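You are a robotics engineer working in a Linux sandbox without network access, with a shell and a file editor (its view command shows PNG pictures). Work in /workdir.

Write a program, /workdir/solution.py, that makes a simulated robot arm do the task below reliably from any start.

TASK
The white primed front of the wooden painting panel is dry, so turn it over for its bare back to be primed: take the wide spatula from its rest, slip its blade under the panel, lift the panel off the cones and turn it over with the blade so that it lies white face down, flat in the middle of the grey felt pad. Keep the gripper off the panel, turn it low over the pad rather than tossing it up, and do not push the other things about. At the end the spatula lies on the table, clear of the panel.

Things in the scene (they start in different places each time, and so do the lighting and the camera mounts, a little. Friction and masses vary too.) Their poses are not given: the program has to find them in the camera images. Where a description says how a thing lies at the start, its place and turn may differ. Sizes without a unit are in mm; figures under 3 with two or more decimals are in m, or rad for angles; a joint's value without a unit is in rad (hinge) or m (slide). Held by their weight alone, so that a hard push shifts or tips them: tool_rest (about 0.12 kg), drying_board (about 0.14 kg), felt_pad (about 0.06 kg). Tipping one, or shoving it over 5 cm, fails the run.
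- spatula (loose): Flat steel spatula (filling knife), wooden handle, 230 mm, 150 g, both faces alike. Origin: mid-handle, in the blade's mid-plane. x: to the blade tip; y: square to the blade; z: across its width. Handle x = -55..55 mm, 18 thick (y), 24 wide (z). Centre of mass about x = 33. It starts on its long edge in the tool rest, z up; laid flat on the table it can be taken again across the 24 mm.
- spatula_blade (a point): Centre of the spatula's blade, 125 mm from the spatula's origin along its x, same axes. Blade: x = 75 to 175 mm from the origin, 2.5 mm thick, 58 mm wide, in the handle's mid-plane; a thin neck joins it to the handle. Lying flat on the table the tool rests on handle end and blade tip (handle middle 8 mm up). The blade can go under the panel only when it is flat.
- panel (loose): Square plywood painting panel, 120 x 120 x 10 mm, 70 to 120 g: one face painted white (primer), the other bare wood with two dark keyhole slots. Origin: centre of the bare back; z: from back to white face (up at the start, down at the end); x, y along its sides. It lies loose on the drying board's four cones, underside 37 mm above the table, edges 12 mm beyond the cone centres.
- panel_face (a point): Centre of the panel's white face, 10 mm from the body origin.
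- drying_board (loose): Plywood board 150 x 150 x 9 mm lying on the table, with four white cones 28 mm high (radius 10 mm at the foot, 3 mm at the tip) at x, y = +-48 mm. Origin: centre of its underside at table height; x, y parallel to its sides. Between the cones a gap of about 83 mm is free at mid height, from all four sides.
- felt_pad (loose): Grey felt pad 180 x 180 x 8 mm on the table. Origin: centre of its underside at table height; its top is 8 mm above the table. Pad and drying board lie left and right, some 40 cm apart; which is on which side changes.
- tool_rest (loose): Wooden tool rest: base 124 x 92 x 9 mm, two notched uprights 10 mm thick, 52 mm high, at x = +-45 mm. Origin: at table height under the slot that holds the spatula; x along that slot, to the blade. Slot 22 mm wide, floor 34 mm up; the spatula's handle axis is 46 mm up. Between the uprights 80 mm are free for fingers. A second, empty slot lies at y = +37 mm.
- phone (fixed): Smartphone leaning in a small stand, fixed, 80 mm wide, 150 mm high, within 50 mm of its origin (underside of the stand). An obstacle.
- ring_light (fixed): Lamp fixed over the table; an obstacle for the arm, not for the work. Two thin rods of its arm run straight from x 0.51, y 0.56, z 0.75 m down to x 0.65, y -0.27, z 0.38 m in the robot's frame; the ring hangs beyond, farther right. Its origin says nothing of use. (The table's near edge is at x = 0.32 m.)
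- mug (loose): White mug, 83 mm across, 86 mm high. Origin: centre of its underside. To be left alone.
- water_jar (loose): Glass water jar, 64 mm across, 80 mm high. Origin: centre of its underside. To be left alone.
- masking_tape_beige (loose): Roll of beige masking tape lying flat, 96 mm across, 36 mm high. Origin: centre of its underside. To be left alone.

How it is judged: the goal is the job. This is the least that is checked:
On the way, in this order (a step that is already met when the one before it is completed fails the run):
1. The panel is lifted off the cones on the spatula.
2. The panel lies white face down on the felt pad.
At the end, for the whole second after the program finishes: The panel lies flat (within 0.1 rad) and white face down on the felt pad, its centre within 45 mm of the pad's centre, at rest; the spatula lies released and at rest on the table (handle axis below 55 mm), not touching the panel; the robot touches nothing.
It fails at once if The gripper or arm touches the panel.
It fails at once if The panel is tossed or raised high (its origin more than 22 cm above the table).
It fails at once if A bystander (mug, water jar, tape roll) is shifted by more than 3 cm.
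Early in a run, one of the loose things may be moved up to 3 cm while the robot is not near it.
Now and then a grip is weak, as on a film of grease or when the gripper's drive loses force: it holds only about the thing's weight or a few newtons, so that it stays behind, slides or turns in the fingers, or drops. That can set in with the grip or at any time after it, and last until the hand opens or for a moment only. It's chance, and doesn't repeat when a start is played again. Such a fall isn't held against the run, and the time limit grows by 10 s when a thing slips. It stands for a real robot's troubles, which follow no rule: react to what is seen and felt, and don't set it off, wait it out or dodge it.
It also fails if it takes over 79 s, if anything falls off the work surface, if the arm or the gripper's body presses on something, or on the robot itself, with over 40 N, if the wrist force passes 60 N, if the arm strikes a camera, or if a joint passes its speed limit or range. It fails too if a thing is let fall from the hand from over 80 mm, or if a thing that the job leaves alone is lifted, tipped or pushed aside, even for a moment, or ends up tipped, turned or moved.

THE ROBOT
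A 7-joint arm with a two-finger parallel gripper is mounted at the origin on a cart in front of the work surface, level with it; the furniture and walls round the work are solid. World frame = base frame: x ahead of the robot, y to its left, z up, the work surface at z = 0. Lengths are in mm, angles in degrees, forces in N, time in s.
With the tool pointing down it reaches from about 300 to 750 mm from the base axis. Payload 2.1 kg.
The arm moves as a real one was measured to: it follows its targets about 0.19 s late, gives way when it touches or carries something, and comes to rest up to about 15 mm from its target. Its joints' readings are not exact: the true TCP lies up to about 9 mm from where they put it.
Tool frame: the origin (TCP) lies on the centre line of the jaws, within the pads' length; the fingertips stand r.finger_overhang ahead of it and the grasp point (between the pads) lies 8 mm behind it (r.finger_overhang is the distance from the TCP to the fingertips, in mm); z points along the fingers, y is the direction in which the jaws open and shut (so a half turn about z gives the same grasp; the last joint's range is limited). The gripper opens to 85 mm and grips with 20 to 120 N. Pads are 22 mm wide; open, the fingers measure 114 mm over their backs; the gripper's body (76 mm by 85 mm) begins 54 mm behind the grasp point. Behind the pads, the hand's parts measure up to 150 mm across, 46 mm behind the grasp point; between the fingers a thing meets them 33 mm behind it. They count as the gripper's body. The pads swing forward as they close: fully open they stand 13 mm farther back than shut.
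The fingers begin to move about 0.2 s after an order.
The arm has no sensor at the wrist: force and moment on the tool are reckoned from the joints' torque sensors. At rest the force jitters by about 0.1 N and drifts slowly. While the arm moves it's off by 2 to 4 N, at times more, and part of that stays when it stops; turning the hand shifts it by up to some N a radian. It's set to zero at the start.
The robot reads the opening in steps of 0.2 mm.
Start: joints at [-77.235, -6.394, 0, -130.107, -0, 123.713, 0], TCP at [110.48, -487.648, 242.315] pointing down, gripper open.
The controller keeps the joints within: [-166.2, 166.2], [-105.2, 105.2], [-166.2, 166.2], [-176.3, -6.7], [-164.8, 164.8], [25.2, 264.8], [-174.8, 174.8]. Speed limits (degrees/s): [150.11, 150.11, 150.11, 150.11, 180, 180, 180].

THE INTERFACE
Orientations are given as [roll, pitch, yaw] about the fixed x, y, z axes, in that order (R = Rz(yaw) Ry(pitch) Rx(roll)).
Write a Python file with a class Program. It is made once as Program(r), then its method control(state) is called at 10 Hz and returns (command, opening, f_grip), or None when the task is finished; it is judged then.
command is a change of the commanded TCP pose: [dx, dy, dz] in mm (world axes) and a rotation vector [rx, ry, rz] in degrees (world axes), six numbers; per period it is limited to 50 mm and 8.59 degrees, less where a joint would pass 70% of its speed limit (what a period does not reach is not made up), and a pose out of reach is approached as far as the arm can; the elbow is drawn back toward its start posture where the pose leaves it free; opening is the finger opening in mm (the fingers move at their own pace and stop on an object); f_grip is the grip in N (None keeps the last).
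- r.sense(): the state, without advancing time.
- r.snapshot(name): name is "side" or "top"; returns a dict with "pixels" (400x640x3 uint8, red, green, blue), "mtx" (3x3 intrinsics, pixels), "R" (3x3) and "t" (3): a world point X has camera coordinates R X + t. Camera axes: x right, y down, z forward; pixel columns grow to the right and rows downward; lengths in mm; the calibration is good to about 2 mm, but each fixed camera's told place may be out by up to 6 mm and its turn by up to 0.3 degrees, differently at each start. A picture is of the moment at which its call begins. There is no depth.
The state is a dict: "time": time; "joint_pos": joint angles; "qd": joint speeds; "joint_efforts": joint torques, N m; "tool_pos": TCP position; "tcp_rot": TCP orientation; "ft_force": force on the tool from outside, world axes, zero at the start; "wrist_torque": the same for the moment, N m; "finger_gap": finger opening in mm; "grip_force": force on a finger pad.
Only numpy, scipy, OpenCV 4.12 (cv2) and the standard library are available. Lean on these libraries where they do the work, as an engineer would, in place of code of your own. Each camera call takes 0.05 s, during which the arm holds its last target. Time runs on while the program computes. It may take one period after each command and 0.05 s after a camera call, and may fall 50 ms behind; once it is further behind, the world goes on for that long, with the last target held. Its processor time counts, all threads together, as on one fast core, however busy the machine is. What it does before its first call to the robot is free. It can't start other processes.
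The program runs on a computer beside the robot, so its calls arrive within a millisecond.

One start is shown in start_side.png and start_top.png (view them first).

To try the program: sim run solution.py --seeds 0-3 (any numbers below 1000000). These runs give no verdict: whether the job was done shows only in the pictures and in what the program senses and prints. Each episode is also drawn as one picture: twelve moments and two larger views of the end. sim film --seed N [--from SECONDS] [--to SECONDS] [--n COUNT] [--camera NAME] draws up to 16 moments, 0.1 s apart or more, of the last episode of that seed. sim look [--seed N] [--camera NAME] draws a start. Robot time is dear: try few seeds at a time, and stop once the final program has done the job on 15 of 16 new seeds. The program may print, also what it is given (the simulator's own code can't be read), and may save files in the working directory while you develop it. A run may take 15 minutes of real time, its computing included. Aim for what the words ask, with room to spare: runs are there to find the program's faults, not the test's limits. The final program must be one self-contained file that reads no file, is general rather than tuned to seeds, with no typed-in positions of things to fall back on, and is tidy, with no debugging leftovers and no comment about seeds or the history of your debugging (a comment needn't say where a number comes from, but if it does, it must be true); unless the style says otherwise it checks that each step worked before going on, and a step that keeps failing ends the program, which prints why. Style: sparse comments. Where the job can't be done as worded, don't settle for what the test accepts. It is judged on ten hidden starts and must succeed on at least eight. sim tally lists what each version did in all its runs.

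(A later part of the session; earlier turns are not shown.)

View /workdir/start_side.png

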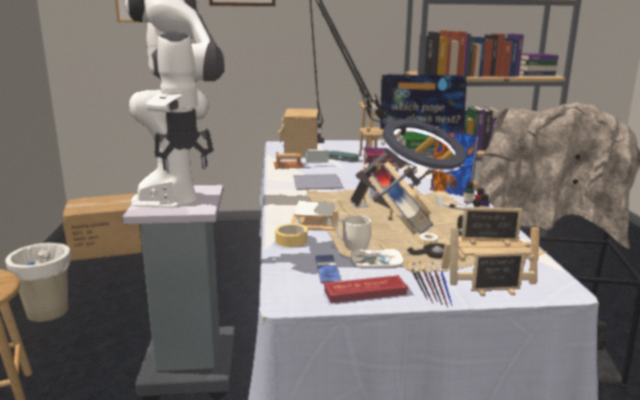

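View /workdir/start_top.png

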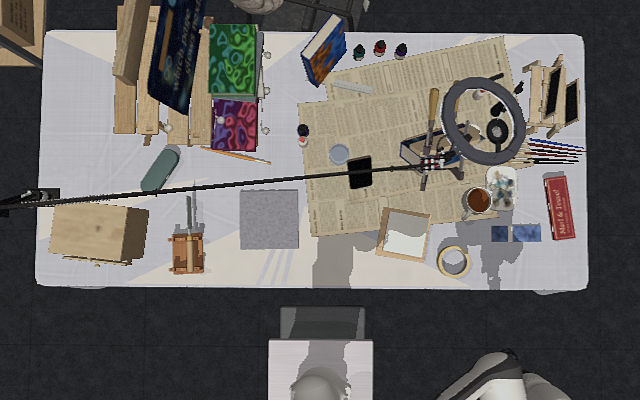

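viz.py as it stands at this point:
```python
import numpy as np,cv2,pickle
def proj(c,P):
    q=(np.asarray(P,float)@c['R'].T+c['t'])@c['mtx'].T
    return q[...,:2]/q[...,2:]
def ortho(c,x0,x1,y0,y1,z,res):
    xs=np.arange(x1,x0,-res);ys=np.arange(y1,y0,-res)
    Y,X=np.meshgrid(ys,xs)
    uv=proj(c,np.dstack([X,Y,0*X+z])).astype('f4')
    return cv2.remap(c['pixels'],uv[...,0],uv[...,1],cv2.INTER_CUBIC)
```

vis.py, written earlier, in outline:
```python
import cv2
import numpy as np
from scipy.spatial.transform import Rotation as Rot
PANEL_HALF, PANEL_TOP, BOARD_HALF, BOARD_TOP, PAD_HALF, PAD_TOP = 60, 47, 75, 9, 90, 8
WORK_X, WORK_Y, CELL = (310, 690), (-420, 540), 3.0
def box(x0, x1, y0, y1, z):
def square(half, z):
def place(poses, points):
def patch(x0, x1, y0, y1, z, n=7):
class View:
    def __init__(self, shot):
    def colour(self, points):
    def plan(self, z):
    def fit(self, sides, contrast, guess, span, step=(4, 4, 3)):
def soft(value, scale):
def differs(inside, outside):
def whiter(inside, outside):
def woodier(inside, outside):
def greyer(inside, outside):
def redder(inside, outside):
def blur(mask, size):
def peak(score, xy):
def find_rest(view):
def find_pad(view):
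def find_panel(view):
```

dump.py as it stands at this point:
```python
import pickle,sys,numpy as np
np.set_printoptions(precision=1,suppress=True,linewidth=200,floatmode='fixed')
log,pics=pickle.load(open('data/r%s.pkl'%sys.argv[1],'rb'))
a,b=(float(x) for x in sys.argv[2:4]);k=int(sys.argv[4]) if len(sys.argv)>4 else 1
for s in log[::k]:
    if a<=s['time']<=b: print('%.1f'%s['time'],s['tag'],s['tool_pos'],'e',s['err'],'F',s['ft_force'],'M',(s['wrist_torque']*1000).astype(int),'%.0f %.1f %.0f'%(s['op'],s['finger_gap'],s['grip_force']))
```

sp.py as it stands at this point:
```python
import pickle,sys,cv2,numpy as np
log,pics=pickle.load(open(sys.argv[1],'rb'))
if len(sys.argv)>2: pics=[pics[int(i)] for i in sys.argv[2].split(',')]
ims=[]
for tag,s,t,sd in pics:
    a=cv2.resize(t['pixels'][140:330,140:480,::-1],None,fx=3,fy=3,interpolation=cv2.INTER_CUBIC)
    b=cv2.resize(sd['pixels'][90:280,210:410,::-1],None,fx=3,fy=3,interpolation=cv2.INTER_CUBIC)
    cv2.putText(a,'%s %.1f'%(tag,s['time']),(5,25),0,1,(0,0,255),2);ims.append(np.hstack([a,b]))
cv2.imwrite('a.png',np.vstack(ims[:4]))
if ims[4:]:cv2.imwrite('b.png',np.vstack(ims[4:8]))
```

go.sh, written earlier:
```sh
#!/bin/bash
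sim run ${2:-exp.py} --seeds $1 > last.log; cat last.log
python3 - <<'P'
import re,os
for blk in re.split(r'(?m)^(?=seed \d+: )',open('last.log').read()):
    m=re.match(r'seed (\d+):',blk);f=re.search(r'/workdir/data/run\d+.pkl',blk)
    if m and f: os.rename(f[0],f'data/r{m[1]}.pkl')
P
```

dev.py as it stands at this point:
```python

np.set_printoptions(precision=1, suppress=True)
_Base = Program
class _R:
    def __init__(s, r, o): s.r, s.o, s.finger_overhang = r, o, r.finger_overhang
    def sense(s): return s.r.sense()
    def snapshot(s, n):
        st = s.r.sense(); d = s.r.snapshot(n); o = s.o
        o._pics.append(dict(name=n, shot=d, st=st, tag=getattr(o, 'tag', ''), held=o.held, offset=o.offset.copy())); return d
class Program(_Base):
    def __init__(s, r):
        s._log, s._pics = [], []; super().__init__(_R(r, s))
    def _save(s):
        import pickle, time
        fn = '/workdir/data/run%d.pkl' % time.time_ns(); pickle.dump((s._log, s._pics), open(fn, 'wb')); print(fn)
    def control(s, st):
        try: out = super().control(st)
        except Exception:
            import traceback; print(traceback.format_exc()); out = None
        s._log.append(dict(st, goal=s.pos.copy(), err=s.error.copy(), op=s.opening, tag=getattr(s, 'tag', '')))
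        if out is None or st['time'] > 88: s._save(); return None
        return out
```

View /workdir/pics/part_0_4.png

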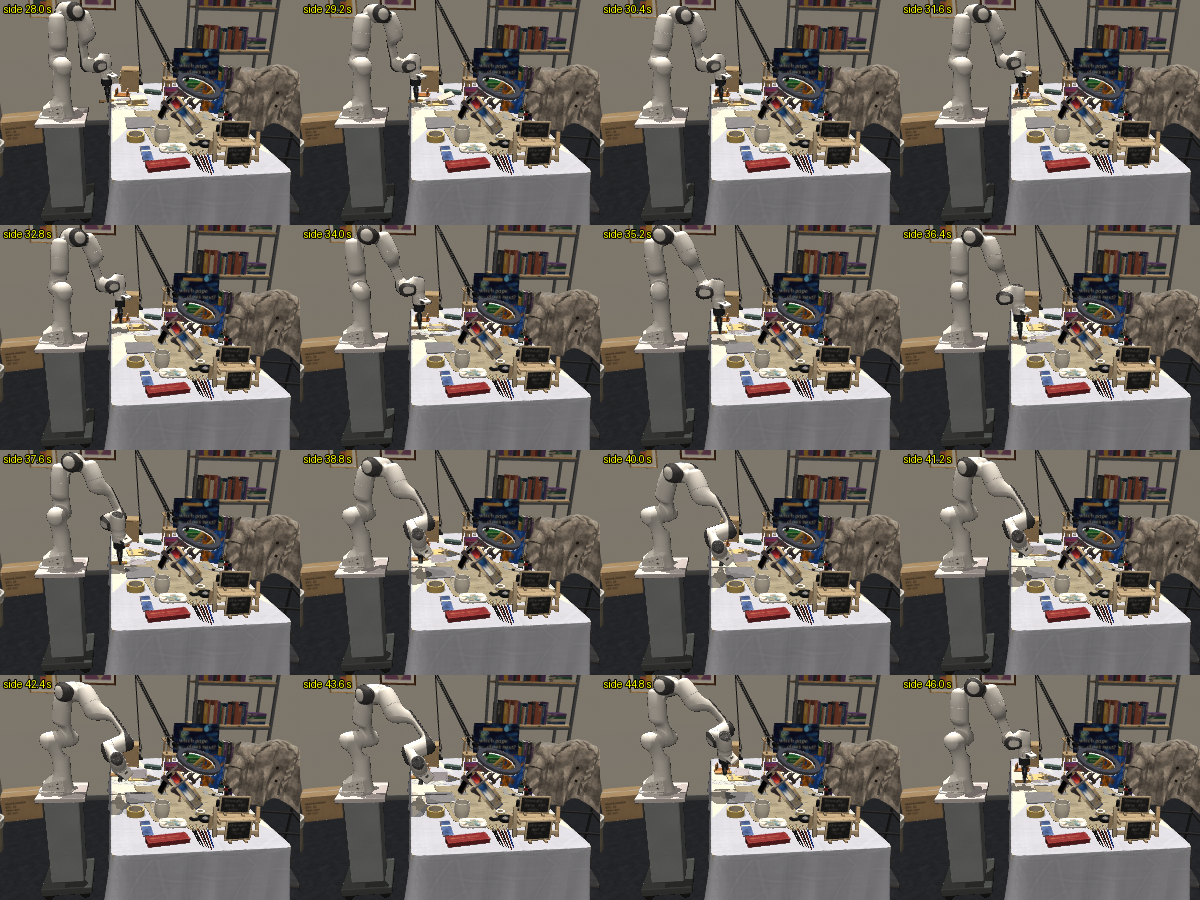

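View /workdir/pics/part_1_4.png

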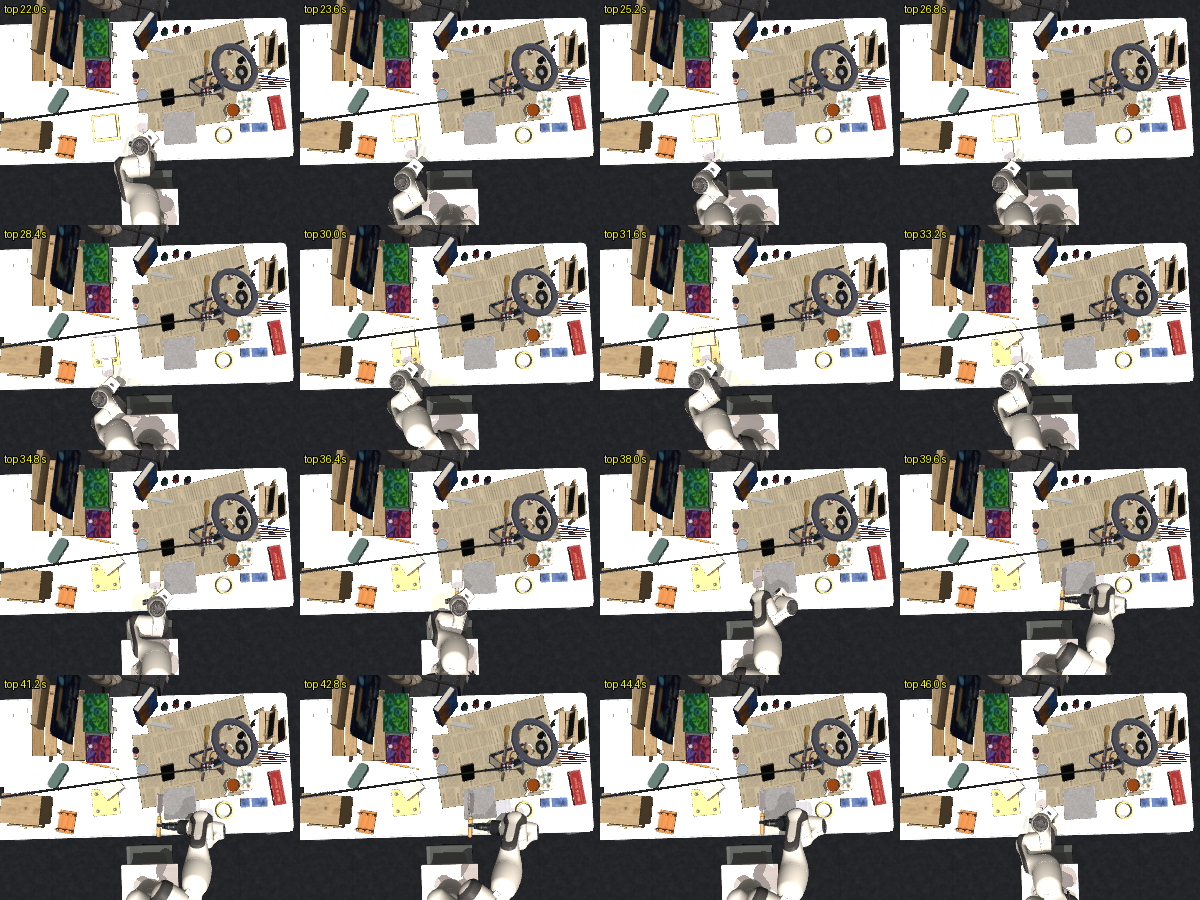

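```bash
cd /workdir; python3 - <<'E'
s=open('dev.py').read()
s=s.replace("o._pics.append(dict(name=n, shot=d,","o._pics.append(dict(name=n, shot=dict(d, pixels=d['pixels'][90:340, 130:500].copy()),").replace("st['time'] > 88","st['time'] > STOP").replace("_Base = Program","_Base = Program; STOP = 88")
open('dev.py','w').write(s)
E
cat > ld.py <<'E'
import pickle,numpy as np
def load(seed):
    log,pics=pickle.load(open(f'data/r{seed}.pkl','rb'))
    for p in pics:
        im=np.zeros((400,640,3),'u1');im[90:340,130:500]=p['shot']['pixels'];p['shot']['pixels']=im
    return log,pics
E
cat > sp.py <<'E'
import sys,cv2,numpy as np
from ld import *
from viz import proj
from vis import *
log,pics=load(sys.argv[1]);name=sys.argv[2];a,b=map(float,sys.argv[3:5]);n=int(sys.argv[5]) if len(sys.argv)>5 else 12
ov=len(sys.argv)<=6
pics=[p for p in pics if p['name']==name and a<=p['st']['time']<=b]
pics=[pics[i] for i in sorted(set(np.linspace(0,len(pics)-1,n).round().astype(int)))]
ims=[];k=5
for p in pics:
    st=p['st'];c=p['shot'];P=st['tool_pos']-p['offset'];R=Rot.from_euler('xyz',st['tcp_rot'],degrees=True)
    o=(proj(c,[P[0]+70,P[1],min(P[2],80)])-[50,45]).astype(int)
    im=cv2.resize(c['pixels'][o[1]:o[1]+90,o[0]:o[0]+100,::-1],None,fx=k,fy=k,interpolation=cv2.INTER_CUBIC)
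    def pt(X):return tuple((((proj(c,X)-o+.5)*k-.5)).round().astype(int))
    if ov:
      cv2.circle(im,pt(P),2,(0,255,0),-1)
      if p['held'] is not None:
        at,turn=p['held'][:2];S=R*turn.inv()
        for A,B,_ in box(-55,55,-12,12,0)+box(75,175,-29,29,0): cv2.line(im,pt(P+S.apply(A-at)),pt(P+S.apply(B-at)),(0,0,255),1)
    cv2.putText(im,'%s %.1f'%(p['tag'],st['time']),(5,20),0,.7,(255,0,0),2);ims.append(im)
while len(ims)%4: ims.append(ims[0]*0)
cv2.imwrite(name+'.png',np.vstack([np.hstack(ims[i:i+4]) for i in range(0,len(ims),4)]))
E
cat vis.py mot.py dev.py | sed 's/STOP = 88/STOP = 30/' > exp.py; ./go.sh 4; python3 dump.py 4 15.5 22.5;python3 dump.py 4 22.5 30 2; python3 sp.py 4 side 15 30; python3 sp.py 4 top 2 30
```

View /workdir/side.png

View /workdir/top.png

```text
seed 4: ran (31.45 s, 0.05 s of it while the program computed)
  peaks (forces smoothed over 0.04 s; joint_speed as a share of its limit): {'wrist_N': 12.28, 'joint_speed': 0.71}
  printed:
    start [393.1 442.8 -10.5] [ 465.  -167.     1.5] [501.5 235.5   5.2] [497.5 237.2   3.9]
    tips [-5.6  7.1] 0.5587871 [393.1 442.8 -10.5]
    lay False [407.8  37.4  24.4]
    flat [395.   33.8  -3.8] 0.88316405 [501.5 235.5   5.2] [497.5 237.2   3.9]
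    touch True [410.6  26.1   7.7]
    held [11.4  1.8  4.4] 21.734999999999996
    pad [ 482.5 -175.5    1.5]
    /workdir/data/run1799222870183186782.pkl
seed 4 drawn, picture: /workdir/pics/film_25_4.png
1 run
15.6 away [417.1   3.9  65.5] e [-14.1  -0.7   6.6  -0.0  -0.2  -1.0] F [ 4.6 -0.9 -0.7] M [-568 -656  -36] 46 46.0 0
15.7 away [411.8  -8.0  81.1] e [-14.9  -0.7   4.0  -0.1  -0.1  -0.9] F [4.5 0.2 0.1] M [-307 -622  -67] 46 46.0 0
15.8 away [403.3 -21.2  94.5] e [-14.4  -0.2   1.8  -0.1   0.0  -0.8] F [ 4.3  0.8 -0.3] M [-158 -646  -44] 46 46.0 0
15.8 away [392.4 -34.9 104.8] e [-13.2   0.8   0.4  -0.3   0.2  -0.6] F [ 4.1 -0.1  0.8] M [-217 -576   26] 46 46.0 0
15.9 away [380.2 -47.6 111.9] e [-11.6   1.2  -0.1  -0.5   0.4  -0.4] F [ 3.9 -0.2 -0.6] M [-138 -580   50] 46 46.0 0
16.1 away [368.1 -57.9 116.3] e [-9.8  0.6 -0.3 -0.8  0.4 -0.3] F [ 3.3  0.1 -0.1] M [ -66 -499   68] 46 46.0 0
16.1 away [357.2 -65.3 118.8] e [-8.0 -0.8 -0.3 -1.0  0.4 -0.2] F [ 1.9 -0.6  1.5] M [-179 -201   77] 46 46.0 0
16.2 away [349.0 -69.6 120.2] e [-6.1 -2.3 -0.5 -1.2  0.4 -0.2] F [ 2.1 -1.1 -0.9] M [-149 -353  116] 46 46.0 0
16.4 grasp2 [344.1 -71.1 120.9] e [-3.4 -2.9 -0.9 -1.0  0.5 -0.1] F [ 3.3 -0.7  0.4] M [-108 -462  141] 46 46.0 0
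16.6 grasp2 [340.3 -71.3 120.9] e [ 0.3 -2.7 -0.9 -0.5  0.4 -0.1] F [4.3 0.4 0.4] M [  77 -587  104] 46 46.0 0
16.6 grasp2 [340.3 -70.4 120.8] e [ 1.5 -1.9 -1.2 -0.4  0.4 -0.0] F [ 4.3 -0.1 -0.0] M [  26 -595  116] 46 46.0 0
16.8 grasp2 [340.9 -67.3 120.8] e [ 2.1 -3.4 -1.5 -0.1  0.3  0.1] F [ 3.4 -1.3  0.1] M [-125 -468  134] 46 46.0 0
16.9 grasp2 [342.6 -61.2 120.3] e [ 6.7 -0.5 -3.0  0.3  0.2  0.2] F [ 2.4 -1.5  0.1] M [-161 -346  137] 46 46.0 0
16.9 grasp2 [348.4 -51.5 118.9] e [ 9.9  2.7 -5.2  0.8  0.2  0.2] F [ 2.1 -1.4  1.0] M [-175 -255  137] 46 46.0 0
17.1 grasp2 [357.6 -38.5 115.6] e [11.1  4.6 -7.2  1.1  0.4  0.0] F [2.6 0.0 0.5] M [  49 -310   77] 46 46.0 0
17.1 grasp2 [368.0 -23.8 109.6] e [11.2  4.9 -8.3  1.3  0.5 -0.1] F [ 2.8 -1.0  0.7] M [-127 -350  150] 46 46.0 0
17.2 grasp2 [377.9  -9.4 100.9] e [11.0  4.3 -8.3  1.2  0.5 -0.1] F [ 3.2 -0.6  0.0] M [ -47 -418  143] 46 46.0 0
17.4 grasp2 [386.2   2.9  89.8] e [10.7  3.6 -7.7  1.0  0.3 -0.1] F [3.5 0.5 0.5] M [  82 -434  105] 46 46.0 0
17.4 grasp2 [392.8  11.6  77.4] e [10.2  3.5 -6.6  0.8  0.1 -0.0] F [4.1 0.4 0.9] M [  37 -505  122] 46 46.0 0
17.6 grasp2 [397.6  17.1  64.4] e [ 9.4  3.8 -5.3  0.7 -0.1  0.0] F [ 3.4 -0.2  0.9] M [ -68 -393  138] 46 46.0 0
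17.6 grasp2 [400.9  20.8  51.9] e [ 8.4  3.3 -3.8  0.6 -0.3  0.0] F [ 4.4 -0.3  0.8] M [ -39 -556  146] 46 46.0 0
17.8 grasp2 [403.1  23.6  41.1] e [ 7.2  2.0 -2.3  0.4 -0.5  0.0] F [ 3.8 -0.5 -0.0] M [ -50 -495  142] 46 46.0 0
17.9 grasp2 [404.8  25.3  33.2] e [ 5.8  0.6 -0.8  0.2 -0.7  0.0] F [2.7 0.2 0.6] M [  12 -311   82] 46 46.0 0
17.9 grasp2 [406.7  26.0  28.8] e [ 3.9 -0.1  1.2  0.0 -0.7  0.0] F [3.2 0.1 0.1] M [  32 -416   86] 46 46.0 0
18.1 grasp2 [408.9  26.2  27.5] e [ 1.7 -0.2  2.5 -0.0 -0.6  0.1] F [ 2.6 -1.2  0.8] M [-182 -305  131] 46 46.0 0
18.1 grasp2 [410.7  26.1  27.9] e [-0.1 -0.1  2.1  0.0 -0.5  0.1] F [ 3.4 -0.8  0.5] M [-106 -467  141] 46 46.0 0
18.2 grasp2 [412.1  26.1  28.5] e [-1.5 -0.1  1.5  0.0 -0.3  0.1] F [ 3.3 -1.2  0.1] M [-146 -452  154] 46 46.0 0
18.4 grasp2 [412.9  26.1  28.7] e [-2.3 -0.1  1.3  0.1 -0.1  0.1] F [ 4.0 -1.6 -0.3] M [-195 -585  189] 46 46.0 0
18.4 grasp2 [413.5  26.1  28.4] e [-2.9 -0.1 -0.6  0.1  0.0  0.0] F [ 3.4 -1.1  0.2] M [-137 -484  156] 46 46.0 0
18.6 grasp2 [413.7  26.1  27.3] e [-3.1 -0.2 -1.7  0.1  0.1  0.0] F [ 3.0 -1.4  0.3] M [-187 -402  152] 46 46.0 0
18.6 grasp2 [413.7  26.2  25.5] e [-3.0 -0.2 -2.1  0.0  0.1  0.0] F [ 2.8 -1.0  0.3] M [-123 -366  131] 46 46.0 0
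18.8 grasp2 [413.3  26.2  23.1] e [-2.7 -0.2 -1.9  0.0  0.1  0.1] F [ 2.6 -0.3  1.1] M [ -51 -289   89] 46 46.0 0
18.9 grasp2 [412.8  26.2  20.4] e [-2.2 -0.2 -1.4 -0.0  0.1  0.1] F [ 3.1 -0.2  0.3] M [ -21 -395  102] 46 46.0 0
18.9 grasp2 [412.3  26.2  17.6] e [-1.7 -0.2 -0.8 -0.0  0.0  0.1] F [ 3.6 -0.7  1.0] M [-102 -460  135] 46 46.0 0
19.1 grasp2 [411.7  26.2  14.8] e [-1.1 -0.2 -0.2 -0.1 -0.0  0.1] F [ 3.5 -0.8  0.8] M [-115 -427  127] 46 46.0 0
19.1 grasp2 [411.2  26.2  12.3] e [-0.6 -0.2  0.1 -0.1 -0.0  0.1] F [ 3.6 -0.1  0.6] M [   0 -479  100] 46 46.0 0
19.2 grasp2 [410.8  26.2   9.9] e [-0.2 -0.2  0.3 -0.1 -0.0  0.1] F [3.3 0.1 0.4] M [  22 -427   92] 46 46.0 0
19.4 grasp2 [410.6  26.1   7.7] e [ 0.0 -0.1  0.3 -0.1 -0.0  0.1] F [-2.5 -0.3 20.3] M [-611 1332  -47] 46 46.0 11
19.4 grasp2 [410.6  26.1   7.8] e [ 0.1 -0.2 -2.0 -0.0  0.0  0.1] F [ 0.0 -0.1  9.6] M [-227  518   26] 46 46.0 4
19.6 grasp2 [410.6  26.2   7.9] e [-0.0 -0.2 -4.3  0.0  0.0  0.1] F [ 0.7 -0.3  5.3] M [-230  336   35] 46 46.0 2
19.6 close2 [410.6  26.1   7.9] e [-0.0 -0.2  3.8  0.0  0.0  0.1] F [0.7 0.2 5.4] M [-70 334  31] 0 46.0 2
19.8 close2 [410.6  26.1   7.9] e [-0.0 -0.2  3.9  0.0  0.0  0.1] F [0.6 0.2 5.6] M [-87 364  21] 0 46.0 2
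19.9 close2 [410.6  26.1   7.9] e [ 0.0 -0.2  3.9  0.1  0.0  0.1] F [0.5 0.1 5.7] M [-100  387   13] 0 46.0 2
19.9 close2 [411.9  23.6   9.5] e [-1.3  2.4  2.3  0.1  0.2  0.3] F [ 0.7 -2.9  7.2] M [-1183   183   -29] 0 32.7 4
20.1 close2 [412.8  22.2  10.5] e [-2.2  3.8  1.3  0.2  0.4  0.5] F [ 4.1 -0.9 -1.8] M [ -48 -591   57] 0 23.4 31
20.1 close2 [412.6  23.1  10.3] e [-2.0  2.9  1.4  0.2  0.4  0.4] F [ 3.0 -1.1 -0.4] M [-320 -417   82] 0 23.4 32
20.2 close2 [413.0  24.2  11.2] e [-2.4  1.8  0.5  0.2  0.5  0.2] F [ 3.2 -0.3 -1.8] M [  -5 -433  113] 0 21.7 98
20.4 close2 [412.5  25.9  10.8] e [-1.9  0.1  0.9  0.2  0.4 -0.0] F [ 3.5 -0.5 -1.5] M [ -48 -449  133] 0 21.7 98
20.4 close2 [412.3  27.2  10.7] e [-1.7 -1.3  1.0  0.2  0.4 -0.2] F [ 4.6  0.3 -1.2] M [  64 -604  132] 0 21.7 98
20.6 approach [412.2  27.8  10.7] e [-1.6 -1.8  1.1  0.2  0.4 -0.3] F [ 4.2 -0.3 -0.9] M [ -39 -535  145] 0 21.7 98
20.6 approach [412.2  27.8  10.7] e [-1.6 -1.8  1.1  0.2  0.4 -0.3] F [ 4.2 -0.2 -1.1] M [ -11 -531  142] 0 21.7 98
20.8 approach [412.2  27.9  10.7] e [-1.6 -1.9  1.1  0.2  0.4 -0.3] F [ 4.0 -0.4 -1.1] M [ -48 -501  140] 0 21.7 98
20.9 approach [412.2  28.1  10.7] e [ 0.0 -0.3  2.0  0.1  0.4 -0.2] F [ 4.0 -0.7 -0.8] M [-105 -500  152] 0 21.7 98
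21.1 approach [412.1  27.7  15.1] e [ 0.1  0.1 11.1  0.1  0.2  0.2] F [ 2.2 -0.1 -2.0] M [  30 -271   73] 0 21.7 98
21.1 approach [412.3  27.4  19.6] e [-0.1  0.4 11.4  0.1  0.1  0.3] F [ 2.2 -0.0 -1.9] M [  27 -271   73] 0 21.7 98
21.2 approach [412.5  26.9  27.0] e [-0.2  0.8  8.7  0.2 -0.1  0.3] F [ 3.4 -0.6 -1.9] M [ -60 -430  125] 0 21.7 98
21.4 approach [413.2  26.6  37.5] e [-0.9  1.2  8.2  0.2 -0.2  0.3] F [ 3.0  0.2 -2.6] M [  93 -418   80] 0 21.7 98
21.6 approach [415.7  26.8  59.6] e [-3.5  1.0  3.5  0.3  0.2  0.2] F [ 2.3 -0.1 -0.9] M [   6 -289   78] 0 21.7 98
21.6 approach [416.1  27.0  66.0] e [-3.9  0.7 -0.2  0.3  0.3  0.2] F [ 3.4  0.7 -0.4] M [ 112 -385   71] 0 21.7 98
21.8 approach [415.9  27.4  70.2] e [-3.6  0.4 -1.6  0.3  0.2  0.1] F [ 3.3 -0.3 -0.8] M [ -31 -397  111] 0 21.7 98
21.9 approach [415.3  28.2  72.4] e [-3.1 -0.4 -1.7  0.3  0.2  0.1] F [ 3.5 -0.2 -1.1] M [  13 -449   93] 0 21.7 98
21.9 approach [413.1  30.2  72.5] e [-2.2 -0.8 -1.8  0.2  0.1  0.0] F [ 3.8 -1.0 -1.4] M [ -92 -510  136] 0 21.7 98
22.1 approach [403.5  38.5  70.5] e [-2.2  3.1  0.2  0.1 -0.6 -0.3] F [ 3.8 -1.1 -1.6] M [-145 -504  183] 0 21.7 98
22.2 approach [398.9  42.8  70.2] e [-1.4  3.6  0.5 -0.0 -0.8 -0.6] F [ 4.5 -0.4 -1.1] M [ -35 -587  114] 0 21.7 98
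22.4 approach [392.0  50.5  69.9] e [ 1.6  0.7  0.8 -0.1 -1.1 -0.9] F [ 4.6 -1.2 -1.2] M [-140 -579  139] 0 21.7 98
22.4 approach [382.5  62.5  69.8] e [ 1.9  0.4  0.9 -0.1 -1.5 -1.0] F [ 3.6 -0.9 -2.1] M [-115 -498  125] 0 21.7 98
22.6 approach [362.2  89.2  71.2] e [ 0.6  1.1 -0.4  0.0 -1.8 -0.9] F [ 3.2  0.5 -1.2] M [  40 -437  137] 0 21.7 98
22.9 approach [346.3 108.4  72.3] e [ 4.5 -3.0 -1.5  0.1 -1.6 -0.9] F [ 4.1 -2.4 -2.4] M [-276 -603  212] 0 21.7 98
23.1 approach [312.5 151.5  72.4] e [ 1.9 -0.2 -1.6  0.2 -1.5 -0.8] F [ 2.3  0.0 -1.1] M [ -21 -271  141] 0 21.7 98
23.4 approach [298.0 168.3  73.2] e [ 5.1 -2.7 -2.4  0.2 -1.3 -0.7] F [ 4.4 -1.3 -1.7] M [-160 -537  180] 0 21.7 98
23.6 approach [272.9 199.7  73.4] e [ 3.0  0.2 -2.5  0.3 -1.1 -0.6] F [ 3.0 -0.1 -2.2] M [  15 -384  170] 0 21.7 98
23.9 approach [266.5 207.5  73.5] e [ 3.5 -0.2 -2.6  0.3 -0.8 -0.5] F [ 3.7 -0.3 -1.0] M [ -14 -412  143] 0 21.7 98
24.1 approach [263.3 212.7  73.0] e [ 1.7  1.0 -2.1  0.2 -0.4 -0.2] F [ 3.4 -0.5 -1.0] M [ -80 -369  165] 0 21.7 98
24.4 approach [261.2 214.0  67.1] e [ 3.7 -0.3 -7.9 -0.4  0.4  0.2] F [ 3.1  0.3 -1.7] M [  74 -307   91] 0 21.7 98
24.6 approach [261.6 214.3  58.2] e [ 3.4 -0.6 -6.1 -0.4  0.8  0.2] F [ 3.9 -0.5 -0.1] M [-100 -380  167] 0 21.7 98
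24.9 approach [260.9 208.7  34.3] e [ 4.0  5.0 -2.8  0.2  0.5  0.3] F [ 3.4 -0.9 -1.5] M [ -98 -312  145] 0 21.7 98
25.1 approach [260.3 210.9  26.4] e [4.7 2.8 1.0 0.2 0.1 0.1] F [ 3.4  0.0 -0.8] M [   8 -322  128] 0 21.7 98
25.2 approach [261.8 214.3  23.9] e [ 3.1 -0.6  2.0  0.1 -0.1  0.1] F [ 2.9 -0.4 -1.2] M [ -50 -274  123] 0 21.7 98
25.4 approach [264.5 216.0  24.4] e [ 0.5 -2.3  1.4 -0.1 -0.0  0.2] F [ 2.9 -1.0 -1.4] M [-142 -292  149] 0 21.7 98
25.6 approach [265.5 215.9  24.7] e [-0.5 -2.2  1.1 -0.1  0.0  0.3] F [ 3.4 -0.5 -1.7] M [ -28 -376  138] 0 21.7 98
25.9 approach [265.8 215.5  24.7] e [-0.8 -1.8  1.1 -0.1  0.0  0.4] F [ 3.8 -0.1 -1.0] M [ -10 -409  148] 0 21.7 98
26.1 approach [267.2 213.7  24.7] e [-2.3 -0.0  1.1 -0.1  0.0  0.7] F [ 3.3  0.8 -1.5] M [ 168 -354   83] 0 21.7 98
26.2 approach [268.0 212.8  24.7] e [-3.0  0.9  1.1 -0.1  0.0  0.5] F [ 4.2  0.6 -1.5] M [ 124 -484  122] 0 21.7 98
26.4 approach [267.1 213.9  24.7] e [-2.2 -0.1  1.1 -0.1  0.0  0.2] F [ 3.4  0.6 -1.9] M [ 135 -384  105] 0 21.7 98
26.6 insert [266.2 214.9  24.7] e [-1.3 -1.2  1.1 -0.1  0.0 -0.1] F [ 3.1 -0.1 -1.6] M [  24 -319  109] 0 21.7 98
26.9 insert [265.9 215.3  24.7] e [-0.8 -1.6  1.2 -0.1  0.0 -0.2] F [ 2.6  0.5 -1.5] M [ 112 -251   82] 0 21.7 98
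27.2 insert [267.4 213.5  24.7] e [ 1.5  0.5  1.2 -0.1  0.0 -0.0] F [ 3.5  0.6 -0.4] M [  61 -332  115] 0 21.7 98
27.4 insert [270.5 212.9  25.6] e [ 1.2  1.2  0.3 -0.2  0.2  0.1] F [ 3.1 -0.1 -0.8] M [  -3 -283  126] 0 21.7 98
27.8 insert [283.1 214.8  29.8] e [ 0.8  0.2 -3.9 -0.7  0.9  0.2] F [ 3.4 -1.0 -1.9] M [-124 -358  153] 0 21.7 98
27.9 insert [288.2 215.4  29.6] e [ 0.9  0.0 -3.8 -0.6  0.7  0.2] F [ 1.0 -0.7 -0.6] M [-103   75  128] 0 21.7 98
28.2 insert [305.1 217.2  28.4] e [ 1.4 -0.6 -2.6 -0.5  0.4  0.3] F [ 4.0 -1.0 -1.7] M [-130 -457  158] 0 21.7 98
28.4 insert [313.9 217.7  26.7] e [-1.1 -0.7 -0.8 -0.3  0.1  0.2] F [ 2.9 -0.6 -1.3] M [ -94 -287  133] 0 21.7 98
28.8 insert [332.0 218.5  25.7] e [ 0.3 -0.2  0.2 -0.2 -0.0  0.1] F [ 3.6  0.1 -1.3] M [  34 -365  121] 0 21.7 98
28.9 insert [340.0 219.2  25.0] e [-1.2 -0.4  0.8 -0.1 -0.1  0.0] F [ 1.9  0.2 -0.7] M [  34 -107   71] 0 21.7 98
29.2 insert [356.5 220.1  25.6] e [ 0.5 -0.0  0.3  0.0  0.1 -0.1] F [ 3.1 -0.4 -3.1] M [  24 -389  122] 0 21.7 98
29.4 insert [363.5 220.4  25.2] e [-1.0  0.0  0.7  0.1  0.1 -0.2] F [ 2.6  0.5 -1.8] M [ 111 -253   80] 0 21.7 98
29.8 insert [376.5 220.8  25.5] e [-0.1  0.6  0.4  0.2  0.2 -0.3] F [ 2.8 -0.7 -2.4] M [ -41 -283  122] 0 21.7 98
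29.9 insert [381.1 221.0  25.1] e [-1.1  0.6  0.7  0.3  0.2 -0.4] F [ 2.6 -0.8 -1.8] M [ -77 -250  116] 0 21.7 98
```

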